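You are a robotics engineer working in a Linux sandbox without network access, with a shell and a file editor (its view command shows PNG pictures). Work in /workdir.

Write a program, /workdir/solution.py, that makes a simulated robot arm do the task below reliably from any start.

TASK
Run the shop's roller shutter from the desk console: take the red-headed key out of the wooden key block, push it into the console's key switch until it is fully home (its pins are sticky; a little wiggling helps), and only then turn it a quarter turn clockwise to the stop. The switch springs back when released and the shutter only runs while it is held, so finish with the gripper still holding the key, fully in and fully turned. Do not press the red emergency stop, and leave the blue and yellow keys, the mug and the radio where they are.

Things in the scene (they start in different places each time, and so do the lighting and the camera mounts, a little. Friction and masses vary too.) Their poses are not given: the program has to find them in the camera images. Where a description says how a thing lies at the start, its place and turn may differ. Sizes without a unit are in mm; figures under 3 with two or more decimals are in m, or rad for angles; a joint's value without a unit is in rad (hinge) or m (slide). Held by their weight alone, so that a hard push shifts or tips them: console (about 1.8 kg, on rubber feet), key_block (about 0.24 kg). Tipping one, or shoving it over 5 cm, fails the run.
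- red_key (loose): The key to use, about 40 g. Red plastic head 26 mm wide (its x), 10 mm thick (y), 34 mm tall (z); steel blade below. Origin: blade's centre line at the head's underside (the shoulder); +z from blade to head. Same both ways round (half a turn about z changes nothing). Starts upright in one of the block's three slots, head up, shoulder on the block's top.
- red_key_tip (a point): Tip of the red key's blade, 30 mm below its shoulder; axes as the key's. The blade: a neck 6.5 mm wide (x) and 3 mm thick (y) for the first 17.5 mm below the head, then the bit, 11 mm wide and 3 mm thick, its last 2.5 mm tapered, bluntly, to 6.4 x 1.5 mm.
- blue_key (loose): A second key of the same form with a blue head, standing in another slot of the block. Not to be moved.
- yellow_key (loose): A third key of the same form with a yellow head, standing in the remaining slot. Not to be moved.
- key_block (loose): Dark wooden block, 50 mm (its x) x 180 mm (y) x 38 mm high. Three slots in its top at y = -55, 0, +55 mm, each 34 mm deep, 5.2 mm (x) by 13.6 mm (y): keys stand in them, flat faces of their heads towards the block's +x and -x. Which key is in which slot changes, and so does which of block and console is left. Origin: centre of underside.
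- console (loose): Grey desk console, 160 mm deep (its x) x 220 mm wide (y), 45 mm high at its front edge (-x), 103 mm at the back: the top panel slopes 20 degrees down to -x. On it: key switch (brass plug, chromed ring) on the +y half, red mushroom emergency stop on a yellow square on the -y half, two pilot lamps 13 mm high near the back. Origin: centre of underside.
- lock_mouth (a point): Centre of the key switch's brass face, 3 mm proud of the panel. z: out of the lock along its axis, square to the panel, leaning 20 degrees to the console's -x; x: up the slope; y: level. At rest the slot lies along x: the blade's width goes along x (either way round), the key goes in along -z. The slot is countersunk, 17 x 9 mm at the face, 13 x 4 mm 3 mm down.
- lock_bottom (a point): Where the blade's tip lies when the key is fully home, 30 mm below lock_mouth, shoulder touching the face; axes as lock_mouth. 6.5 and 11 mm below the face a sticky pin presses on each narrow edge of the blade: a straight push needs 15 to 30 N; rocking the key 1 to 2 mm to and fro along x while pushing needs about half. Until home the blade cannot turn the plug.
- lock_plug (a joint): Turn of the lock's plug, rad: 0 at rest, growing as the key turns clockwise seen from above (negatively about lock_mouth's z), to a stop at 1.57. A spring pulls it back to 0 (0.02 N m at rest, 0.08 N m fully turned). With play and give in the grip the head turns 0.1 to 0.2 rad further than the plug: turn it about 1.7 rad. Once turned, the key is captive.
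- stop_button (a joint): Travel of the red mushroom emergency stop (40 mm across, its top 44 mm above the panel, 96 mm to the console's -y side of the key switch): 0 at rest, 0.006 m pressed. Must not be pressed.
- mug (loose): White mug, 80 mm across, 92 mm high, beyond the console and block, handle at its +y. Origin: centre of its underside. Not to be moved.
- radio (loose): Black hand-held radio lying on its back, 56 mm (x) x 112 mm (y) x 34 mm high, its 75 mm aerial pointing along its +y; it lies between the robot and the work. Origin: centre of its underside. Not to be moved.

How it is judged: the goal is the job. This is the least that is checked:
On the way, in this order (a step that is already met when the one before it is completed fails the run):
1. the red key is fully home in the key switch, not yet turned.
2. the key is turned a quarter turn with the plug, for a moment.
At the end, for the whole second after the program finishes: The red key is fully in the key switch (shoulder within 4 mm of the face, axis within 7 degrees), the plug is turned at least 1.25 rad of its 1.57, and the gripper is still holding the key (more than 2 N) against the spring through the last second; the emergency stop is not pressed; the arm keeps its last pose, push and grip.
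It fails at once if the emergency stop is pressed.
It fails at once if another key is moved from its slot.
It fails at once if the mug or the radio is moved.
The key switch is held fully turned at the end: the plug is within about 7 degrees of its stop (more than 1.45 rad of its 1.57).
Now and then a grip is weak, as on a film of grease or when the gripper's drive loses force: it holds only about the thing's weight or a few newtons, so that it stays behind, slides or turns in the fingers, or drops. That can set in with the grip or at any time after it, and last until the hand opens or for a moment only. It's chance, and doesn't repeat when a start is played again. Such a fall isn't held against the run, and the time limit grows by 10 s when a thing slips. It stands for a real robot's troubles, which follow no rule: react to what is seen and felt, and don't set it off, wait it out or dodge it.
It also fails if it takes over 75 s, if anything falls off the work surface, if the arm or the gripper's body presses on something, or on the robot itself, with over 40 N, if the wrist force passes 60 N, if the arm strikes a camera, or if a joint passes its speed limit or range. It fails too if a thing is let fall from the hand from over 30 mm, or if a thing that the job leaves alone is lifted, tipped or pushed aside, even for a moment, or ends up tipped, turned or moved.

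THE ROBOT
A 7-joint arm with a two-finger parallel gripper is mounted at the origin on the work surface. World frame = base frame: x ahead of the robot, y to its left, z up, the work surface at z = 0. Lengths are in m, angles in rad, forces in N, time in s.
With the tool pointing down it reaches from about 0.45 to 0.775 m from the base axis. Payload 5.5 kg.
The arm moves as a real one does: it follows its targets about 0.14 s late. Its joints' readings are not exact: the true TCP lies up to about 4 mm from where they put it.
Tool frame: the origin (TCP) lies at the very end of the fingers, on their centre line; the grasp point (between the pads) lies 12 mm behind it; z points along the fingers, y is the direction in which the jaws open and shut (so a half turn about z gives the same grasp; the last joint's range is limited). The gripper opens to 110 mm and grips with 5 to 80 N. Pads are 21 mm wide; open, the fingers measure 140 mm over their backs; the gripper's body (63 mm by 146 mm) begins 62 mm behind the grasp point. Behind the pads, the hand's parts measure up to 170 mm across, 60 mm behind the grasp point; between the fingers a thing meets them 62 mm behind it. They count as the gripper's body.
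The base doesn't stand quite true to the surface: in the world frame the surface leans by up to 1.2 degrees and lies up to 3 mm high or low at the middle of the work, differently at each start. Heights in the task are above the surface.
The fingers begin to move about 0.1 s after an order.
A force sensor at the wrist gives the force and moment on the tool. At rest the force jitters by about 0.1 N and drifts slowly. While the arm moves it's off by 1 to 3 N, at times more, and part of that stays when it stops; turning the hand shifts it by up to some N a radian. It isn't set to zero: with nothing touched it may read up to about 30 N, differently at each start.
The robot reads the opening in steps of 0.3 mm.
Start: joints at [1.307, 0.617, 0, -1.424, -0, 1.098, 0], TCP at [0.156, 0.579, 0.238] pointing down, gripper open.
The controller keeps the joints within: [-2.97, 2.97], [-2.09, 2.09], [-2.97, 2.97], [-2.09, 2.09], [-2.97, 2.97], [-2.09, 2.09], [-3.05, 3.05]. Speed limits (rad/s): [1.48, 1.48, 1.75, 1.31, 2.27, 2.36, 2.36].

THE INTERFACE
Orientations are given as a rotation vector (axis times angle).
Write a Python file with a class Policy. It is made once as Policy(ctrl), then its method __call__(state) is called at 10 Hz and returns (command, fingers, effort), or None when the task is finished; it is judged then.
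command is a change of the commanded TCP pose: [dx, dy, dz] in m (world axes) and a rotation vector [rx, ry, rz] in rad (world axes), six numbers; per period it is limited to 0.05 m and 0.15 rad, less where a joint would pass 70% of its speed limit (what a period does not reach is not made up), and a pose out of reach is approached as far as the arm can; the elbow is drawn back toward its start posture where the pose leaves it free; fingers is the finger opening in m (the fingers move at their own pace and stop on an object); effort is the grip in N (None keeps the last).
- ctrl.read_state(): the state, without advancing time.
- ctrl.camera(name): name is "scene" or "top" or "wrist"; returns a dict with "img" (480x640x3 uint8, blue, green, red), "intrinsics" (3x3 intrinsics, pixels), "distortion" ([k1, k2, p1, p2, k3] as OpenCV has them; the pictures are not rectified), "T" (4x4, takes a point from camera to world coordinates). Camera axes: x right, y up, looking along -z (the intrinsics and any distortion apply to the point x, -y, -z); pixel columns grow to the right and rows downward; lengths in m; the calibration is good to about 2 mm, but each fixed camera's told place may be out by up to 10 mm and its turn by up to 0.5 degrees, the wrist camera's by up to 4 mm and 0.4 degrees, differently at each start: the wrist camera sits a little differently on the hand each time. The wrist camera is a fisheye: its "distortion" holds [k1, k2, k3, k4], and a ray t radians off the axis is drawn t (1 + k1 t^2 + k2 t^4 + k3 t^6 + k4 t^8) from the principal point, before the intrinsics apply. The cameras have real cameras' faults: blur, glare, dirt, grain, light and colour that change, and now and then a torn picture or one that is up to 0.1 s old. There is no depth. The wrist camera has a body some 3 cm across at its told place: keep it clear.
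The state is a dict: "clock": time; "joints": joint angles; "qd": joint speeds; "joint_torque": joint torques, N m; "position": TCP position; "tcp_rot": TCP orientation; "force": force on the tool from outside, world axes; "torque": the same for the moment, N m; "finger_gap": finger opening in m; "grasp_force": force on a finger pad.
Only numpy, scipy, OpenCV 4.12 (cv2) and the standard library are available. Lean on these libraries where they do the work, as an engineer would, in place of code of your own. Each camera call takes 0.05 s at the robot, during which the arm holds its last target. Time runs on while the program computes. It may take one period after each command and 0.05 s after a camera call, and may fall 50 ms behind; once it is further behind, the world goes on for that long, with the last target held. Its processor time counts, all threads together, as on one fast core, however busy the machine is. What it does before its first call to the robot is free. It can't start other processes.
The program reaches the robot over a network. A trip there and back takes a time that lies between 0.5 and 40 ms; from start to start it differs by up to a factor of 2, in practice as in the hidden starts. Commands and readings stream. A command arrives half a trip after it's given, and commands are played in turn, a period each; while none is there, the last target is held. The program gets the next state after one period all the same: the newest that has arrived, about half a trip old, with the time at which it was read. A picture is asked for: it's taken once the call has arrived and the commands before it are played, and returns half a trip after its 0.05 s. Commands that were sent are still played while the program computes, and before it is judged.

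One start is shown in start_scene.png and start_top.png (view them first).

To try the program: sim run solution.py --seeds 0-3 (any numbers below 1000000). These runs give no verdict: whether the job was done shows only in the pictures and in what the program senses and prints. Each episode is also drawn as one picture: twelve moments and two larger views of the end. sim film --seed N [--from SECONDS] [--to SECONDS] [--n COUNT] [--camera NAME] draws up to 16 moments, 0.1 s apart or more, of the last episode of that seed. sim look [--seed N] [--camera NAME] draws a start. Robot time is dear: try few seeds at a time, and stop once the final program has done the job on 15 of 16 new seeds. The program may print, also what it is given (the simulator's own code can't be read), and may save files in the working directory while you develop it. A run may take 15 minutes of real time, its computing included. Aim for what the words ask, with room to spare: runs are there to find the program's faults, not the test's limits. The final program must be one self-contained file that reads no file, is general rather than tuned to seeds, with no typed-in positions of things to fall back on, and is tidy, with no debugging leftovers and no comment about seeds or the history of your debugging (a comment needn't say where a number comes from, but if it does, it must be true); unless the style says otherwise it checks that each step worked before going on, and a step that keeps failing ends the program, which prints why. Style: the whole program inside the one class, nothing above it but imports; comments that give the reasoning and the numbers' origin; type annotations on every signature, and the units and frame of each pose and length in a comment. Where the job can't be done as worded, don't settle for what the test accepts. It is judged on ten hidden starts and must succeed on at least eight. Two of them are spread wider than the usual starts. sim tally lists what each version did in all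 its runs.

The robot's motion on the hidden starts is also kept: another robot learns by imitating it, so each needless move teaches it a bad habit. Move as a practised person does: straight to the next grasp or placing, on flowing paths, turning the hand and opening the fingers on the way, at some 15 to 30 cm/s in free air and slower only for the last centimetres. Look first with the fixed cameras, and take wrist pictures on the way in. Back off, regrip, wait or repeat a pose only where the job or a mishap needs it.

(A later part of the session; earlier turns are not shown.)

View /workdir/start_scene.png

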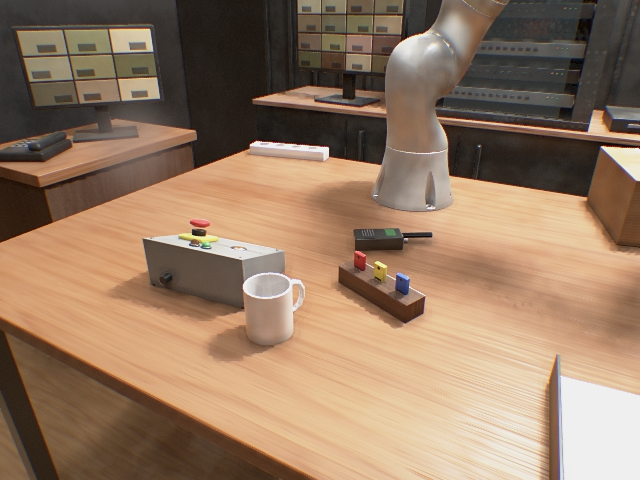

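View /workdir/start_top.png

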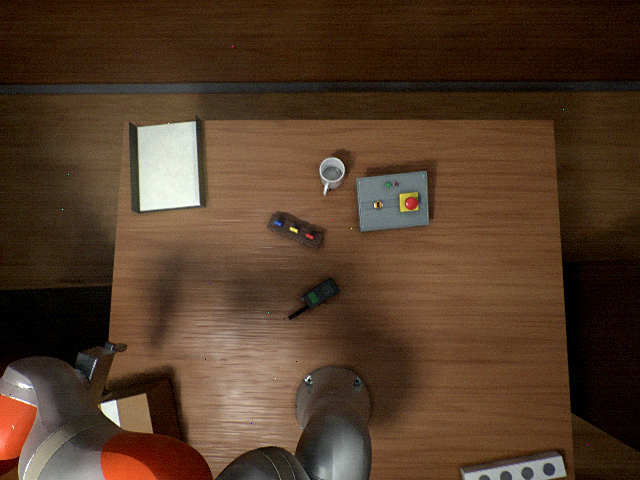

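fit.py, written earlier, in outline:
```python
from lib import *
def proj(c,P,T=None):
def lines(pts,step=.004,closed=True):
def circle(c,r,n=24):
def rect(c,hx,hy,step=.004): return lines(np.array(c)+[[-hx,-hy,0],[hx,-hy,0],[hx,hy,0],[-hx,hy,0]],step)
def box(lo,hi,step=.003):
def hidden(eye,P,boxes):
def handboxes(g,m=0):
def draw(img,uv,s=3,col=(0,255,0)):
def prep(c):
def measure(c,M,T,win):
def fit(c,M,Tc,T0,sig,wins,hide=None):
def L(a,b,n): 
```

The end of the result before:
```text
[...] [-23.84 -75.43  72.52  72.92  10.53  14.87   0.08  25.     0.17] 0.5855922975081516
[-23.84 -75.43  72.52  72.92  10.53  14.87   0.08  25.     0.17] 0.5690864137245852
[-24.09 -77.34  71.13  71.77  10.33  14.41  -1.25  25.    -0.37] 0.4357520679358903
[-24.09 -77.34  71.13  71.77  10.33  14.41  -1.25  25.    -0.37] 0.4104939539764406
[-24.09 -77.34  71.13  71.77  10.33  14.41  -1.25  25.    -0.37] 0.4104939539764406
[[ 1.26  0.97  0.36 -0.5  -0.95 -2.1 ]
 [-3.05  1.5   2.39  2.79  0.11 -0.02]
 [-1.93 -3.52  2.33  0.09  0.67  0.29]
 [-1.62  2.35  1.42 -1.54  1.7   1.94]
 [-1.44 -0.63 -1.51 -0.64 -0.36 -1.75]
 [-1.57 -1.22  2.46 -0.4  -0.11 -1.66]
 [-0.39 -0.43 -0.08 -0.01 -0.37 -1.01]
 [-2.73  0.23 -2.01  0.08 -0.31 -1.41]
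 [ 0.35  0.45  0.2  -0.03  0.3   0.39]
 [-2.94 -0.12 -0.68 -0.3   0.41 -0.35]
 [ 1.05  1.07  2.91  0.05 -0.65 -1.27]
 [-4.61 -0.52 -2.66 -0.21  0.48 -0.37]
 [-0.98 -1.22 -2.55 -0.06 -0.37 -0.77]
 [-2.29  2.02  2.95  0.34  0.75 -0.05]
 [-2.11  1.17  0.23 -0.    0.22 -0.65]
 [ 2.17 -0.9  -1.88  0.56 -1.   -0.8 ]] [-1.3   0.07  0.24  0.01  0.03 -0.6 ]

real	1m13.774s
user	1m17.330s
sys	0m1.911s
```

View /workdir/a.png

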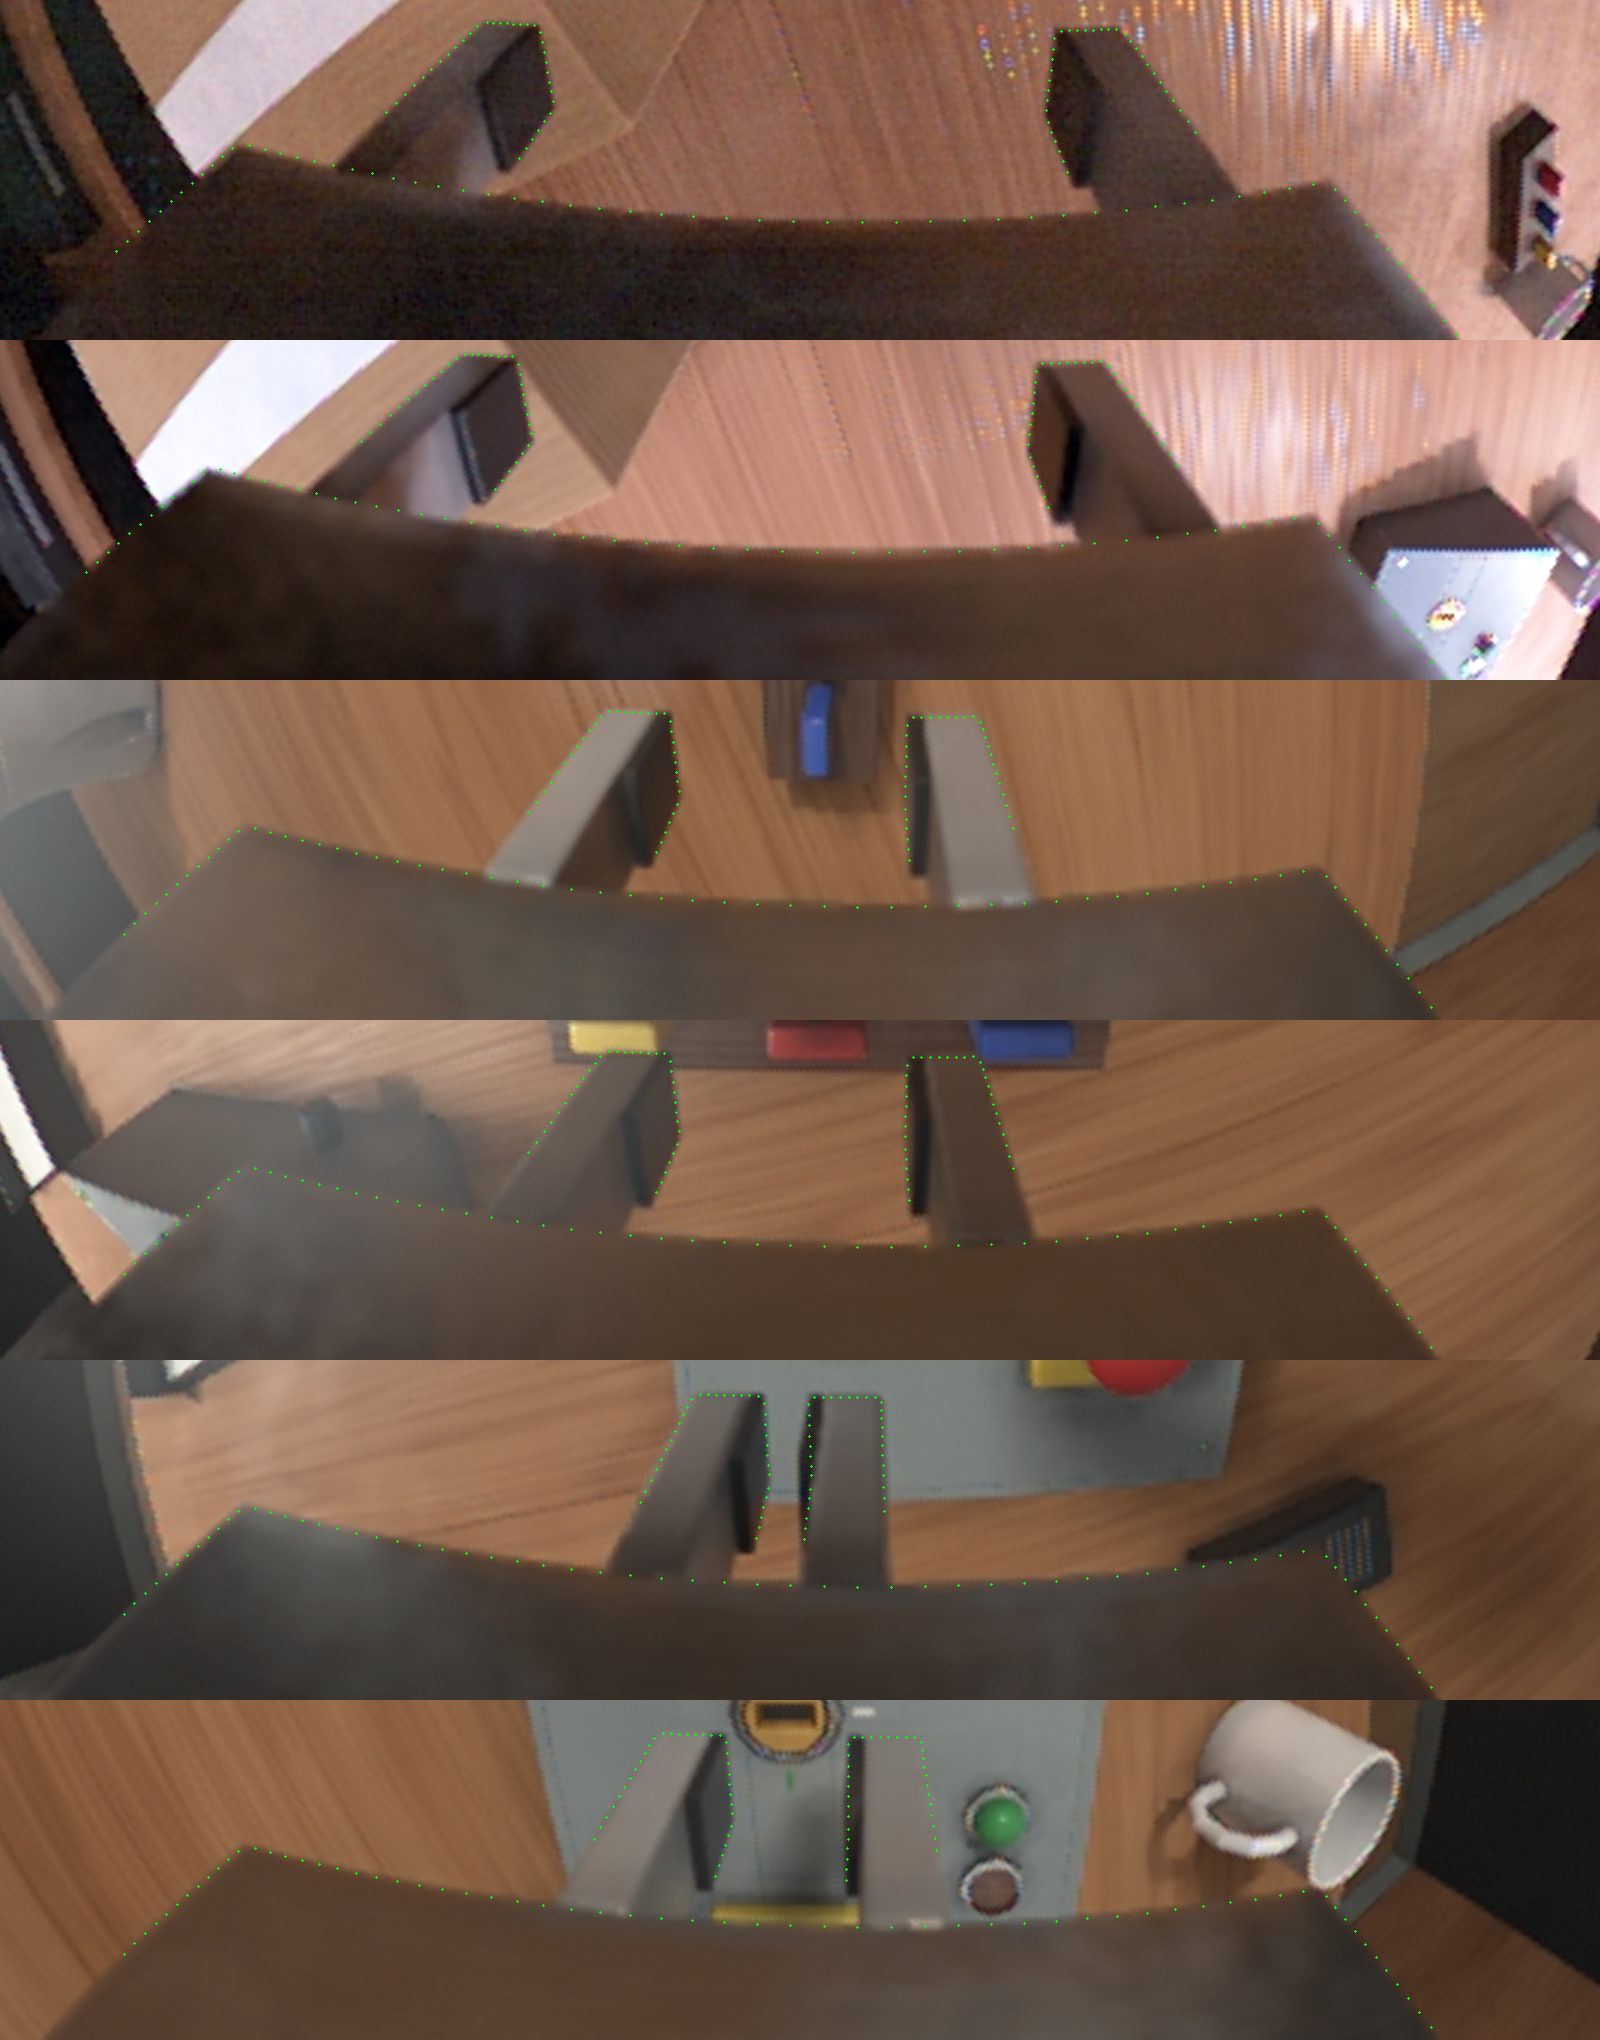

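```bash
cd /workdir; cat >> fit.py <<'E'
def hand(g,h):
    bx,bz,by,bx2,fx,ft,fz,px,pi=h;o=[L((bx,-by,bz),(bx,by,bz),30)]
    for s in(-1,1):
        y=s*(g/2+pi);Y=s*(g/2+ft);x=px if s>0 or g>.037 else -px
        o+=[L((bx,s*by,bz),(bx,s*bx2,bz-.02),8),L((-fx,y,fz),(-fx,Y,fz),10),L((-fx,Y,fz),(-fx,Y,-.045),12),L((-px,y,fz),(px,y,fz),8),L((x,y,fz),(x,y,-.025),6)]
    return np.vstack(o)
def bundle(V,model,h,hs,nd,dsig,wins):
    # V: (pose index, view, camera pose in the object's frame)
    h0=h.copy();ds=np.zeros((nd,6));m=len(h)
    for win in wins:
        A=np.diag(np.r_[hs,np.tile(dsig,nd)]**-2.);b=-A@np.r_[h-h0,ds.ravel()];rs=[]
        for i,c,Tc in V:
            cam=lambda d:np.linalg.inv(pose(d[:3],d[3:]))@Tc
            M=model(c,h);uv,n,off,w=measure(c,M,cam(ds[i]),win)
            if 'vis' in c: w=w*c['vis']
            J=np.zeros((len(M),len(b)))
            for k,e in enumerate(np.eye(m)): J[:,k]=((proj(c,model(c,h+e*1e-5)[:,:3],cam(ds[i]))-uv)*n).sum(1)/1e-5
            for k,e in enumerate(np.eye(6)): J[:,m+6*i+k]=((proj(c,M[:,:3],cam(ds[i]+e*1e-5))-uv)*n).sum(1)/1e-5
            W=w/(1+(off/win/.6)**2);A+=J.T@(J*W[:,None]);b+=J.T@(W*off);rs.append(np.where(w>0,off,np.nan))
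        s=np.linalg.solve(A,b);h=h+s[:m];ds+=s[m:].reshape(-1,6)
    print(h*1e3,np.nanmedian(np.abs(np.concatenate(rs))))
    return h,ds,rs
E
cat > v.py <<'E'
import pickle,glob
from fit import *
np.set_printoptions(precision=2,suppress=True,linewidth=200)
E=[pickle.load(open(f,'rb')) for f in sorted(glob.glob('d/e*.pk'))]
D=[pickle.load(open(f,'rb')) for f in sorted(glob.glob('d/p*.pk'))]
s=D[0]['st'];C=np.linalg.inv(pose(s['position'],s['tcp_rot']))@D[0]['wrist']['T'];print(repr(C*1e3))
V=[]
for i,d in enumerate(D): d['wrist']['st']=d['st'];V.append((i,prep(d['wrist']),np.eye(4)))
ids=[int(d['top']['T'][0,3]*1e4) for d in D];ei=[]
for f,e in zip(sorted(glob.glob('d/e*.pk')),E):
    ei.append(ids.index(int(f[3:7])))
    for p in e[1]: prep(p)
    for k in(1,3,4,6,7): V.append((ei[-1],e[1][k],np.eye(4)))
Ci=np.linalg.inv(C)
def hm(c,h):
    M=hand(c['st']['finger_gap'],h);return np.c_[app(Ci,M[:,:3]),M[:,3:]@Ci[:3,:3].T]
h,ds,rs=bundle(V,hm,np.array([-.024,-.075,.073,.073,.0105,.015,0,.0105,0]),np.array([.01,.01,.01,.01,.001,.001,1e-5,.001,.001]),16,[.002]*3+[.0035]*3,[8,8,6,6,4,4,3,3,2,2,1.5,1.5,1.5,1.5])
print(ds*1e3,ds.mean(0)*1e3,ds.std(0)*1e3);print(np.nanmedian(rs,0))
# console
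V=[];T0=[]
for i,e in zip(ei,E):
    for k in(4,5,6,7,8):
        p=e[1][k];c=e[3];Lk=pose((c[1],c[2],0),(0,0,c[3]))@PANEL@pose((-.005,.048,.003));X=np.linalg.inv(pose(ds[i,:3],ds[i,3:]))
        Tc=p['T']@X
        p['Tc']=Tc;p['Lk']=Lk
        V.append((len(V),p,np.linalg.inv(Lk)@Tc))
def cm(c,h):
    xf,xb,yl,yr,ex,ey,eh,ez,r1,r2,z1,rr,rz=h
    P=[(xf,yl,-.003),(xb,yl,-.003),(xb,yr,-.003),(xf,yr,-.003)]
    Q=[(ex+a*eh,ey+b*eh,ez) for a,b in((1,1),(1,-1),(-1,-1),(-1,1))]
    return np.vstack([L(P[i],P[i-1],30) for i in range(4)]+[L(Q[i],Q[i-1],10) for i in range(4)]+[circle((0,0,z1),r1),circle((0,0,0),r2),circle((ex,ey,rz),rr)])
h0=np.array([-.080,.090,.062,-.158,0,-.096,.030,.003,.016,.011,-.002,.02,.034])
for i,p,Tc in V:
    M=cm(p,h0);T,d,q=fit(p,M,Tc,np.eye(4),[.008]*3+[.012,.012,.04],[10,8,6,4,3,2]);p['Lk']=p['Lk']@T
    s=p['st'];Th=np.linalg.inv(pose(s['position'],s['tcp_rot']))
    p['vis']=~hidden((Th@p['Tc'])[:3,3],app(Th@p['Lk'],M[:,:3]),[((-.026,-.075,-.14),(.03,.075,-.074))]+handboxes(s['finger_gap'],.002)[1:])&~hidden((np.linalg.inv(p['Lk'])@p['Tc'])[:3,3],M[:,:3]+(M[:,2:3]>.02)*[0,0,.02],[((-.02,-.116,.028),(.02,-.076,.04))])
V=[(i,p,np.linalg.inv(p['Lk'])@p['Tc']) for i,p,_ in V]
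hs=np.ones(13)*.004;hs[5]=.0003
h,dd,rs=bundle(V,cm,h0,hs,len(V),[.003]*3+[.01]*3,[4,4,3,3,2,2,1.5,1.5,1,1]);t=[]
for i,p,Tc in V:
    T=p['Lk']@pose(dd[i,:3],dd[i,3:]);print(p['n'],T[:3,3]*1e3,Rot.from_matrix(T[:3,:3]).as_euler('ZYX',degrees=True))
    im=cv2.resize(p['img'],None,fx=2,fy=2,interpolation=cv2.INTER_CUBIC);draw(im,proj(p,cm(p,h)[p['vis'],:3],np.linalg.inv(T)@p['Tc']),2);t.append(im[260:760,380:1020])
cv2.imwrite('a.png',np.vstack([np.hstack([t[5*i],t[5*i+1],t[5*i+3]]) for i in range(4)]))
E
time python3 v.py
```

View /workdir/a.png

```text
array([[   -1.25,  -959.22,  -282.66,   -72.6 ],
       [-1000.  ,     1.29,     0.03,   -18.63],
       [    0.33,   282.66,  -959.22,  -137.44],
       [    0.  ,     0.  ,     0.  ,  1000.  ]])
[-24.42 -77.18  70.79  71.08  10.2   14.6   -0.    10.62  -0.08] 0.2862784117460251
[[-1.18 -0.99  0.06 -1.09  2.48  4.02]
 [ 3.04 -1.77  0.42 -0.5   5.02  6.14]
 [ 2.29  3.58 -1.01  0.58  0.96  0.31]
 [ 1.51 -2.3  -1.26  1.34 -2.39 -0.91]
 [ 1.61  0.39  1.92  1.18  2.26  3.53]
 [ 1.49  2.1  -3.11 -0.55  3.54  6.78]
 [ 0.23  0.31  0.63  0.22  1.56  5.22]
 [ 2.79 -0.21  2.41 -1.84  3.52  4.95]
 [-0.31 -0.44  0.26 -1.86 -0.12 -0.42]
 [ 2.52 -0.17  1.    3.03 -1.41  2.87]
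 [-0.7  -1.34 -2.77  0.2   5.21  5.58]
 [ 2.96 -0.56  1.68  3.31 -1.05  0.99]
 [ 1.24  1.29  2.66 -1.58  3.1   2.03]
 [ 1.97 -2.11 -2.45 -1.41 -1.63  0.92]
 [ 1.97 -1.17  0.33 -0.99  0.16  2.87]
 [-1.75  1.02  2.02 -4.1   5.45  2.66]] [ 1.23 -0.15  0.17 -0.25  1.67  2.97] [1.47 1.53 1.78 1.83 2.48 2.3 ]
[ 0.06  0.02 -0.24  0.3   0.13  0.21 -0.29 -0.26 -0.09 -0.04 -0.09 -0.28 -0.11 -0.26 -0.12 -0.12 -0.15 -0.11  0.23 -0.03  0.13  0.03 -0.   -0.07  0.21  0.14  0.19  0.24  0.26  0.23  0.03 -0.02 -0.07
 -0.05 -0.03 -0.01 -0.15 -0.22 -0.19 -0.35 -0.29  0.11  0.19  0.23  0.28  0.29  0.28 -0.08 -0.24 -0.09 -0.07 -0.03 -0.04  0.01  0.03 -0.04  0.    0.1   0.17  0.12  0.02 -0.07 -0.15 -0.04 -0.03 -0.06
 -0.1  -0.07  0.03  0.13  0.03 -0.03  0.02  0.03  0.06  0.06  0.24 -0.04  0.13 -0.03 -0.14 -0.38  0.27  0.3   0.43 -0.01 -0.16 -0.23 -0.19 -0.15 -0.12  0.03  0.23  0.18  0.15  0.11  0.15  0.06  0.02
 -0.11  0.01  0.05 -0.2  -0.18 -0.15 -0.03 -0.   -0.02  0.04  0.02 -0.03 -0.06  0.02  0.05  0.05  0.1   0.08 -0.11]
[ -80.28   90.18   61.9  -158.13   -0.11  -95.96   29.15    4.58   14.22   11.82   -0.51   19.94   34.23] 0.23216792941093445
c1 [556.07 226.38  80.58] [-14.01 -19.94   0.46]
c2 [556.2  226.75  80.61] [-13.94 -19.88   0.31]
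c3 [556.69 230.52  81.12] [-13.79 -20.87  -0.18]
c4 [556.23 227.03  80.89] [-13.96 -19.79   0.37]
c5 [556.18 226.9   81.13] [-14.03 -20.33   0.88]
c1 [545.63 -94.23  74.75] [  3.08 -20.69  -0.1 ]
c2 [545.9  -94.17  74.69] [  3.13 -20.68  -0.3 ]
c3 [546.09 -94.8   74.79] [  3.31 -20.57  -0.11]
c4 [546.   -94.03  74.57] [  3.23 -20.53  -0.49]
c5 [546.16 -94.01  75.4 ] [  3.21 -21.57   0.35]
c1 [593.79 158.99  83.13] [-16.45 -19.95   0.46]
c2 [594.1  158.89  83.15] [-16.39 -19.99   0.37]
c3 [594.28 158.53  82.8 ] [-16.52 -19.94   0.27]
c4 [594.23 159.16  83.21] [-16.42 -20.04   0.36]
c5 [593.86 158.97  83.  ] [-16.38 -20.06   0.73]
c1 [ 519.67 -208.83   78.53] [ 16.04 -19.11  -0.4 ]
c2 [ 519.81 -208.79   78.35] [ 16.05 -19.18  -0.5 ]
c3 [ 517.44 -203.22   77.98] [ 16.49 -19.77  -0.4 ]
c4 [ 520.02 -208.84   78.38] [ 16.06 -19.67  -0.41]
c5 [ 519.84 -208.81   79.06] [ 15.96 -19.19   0.03]

real	0m29.024s
user	1m15.950s
sys	0m1.957s
```

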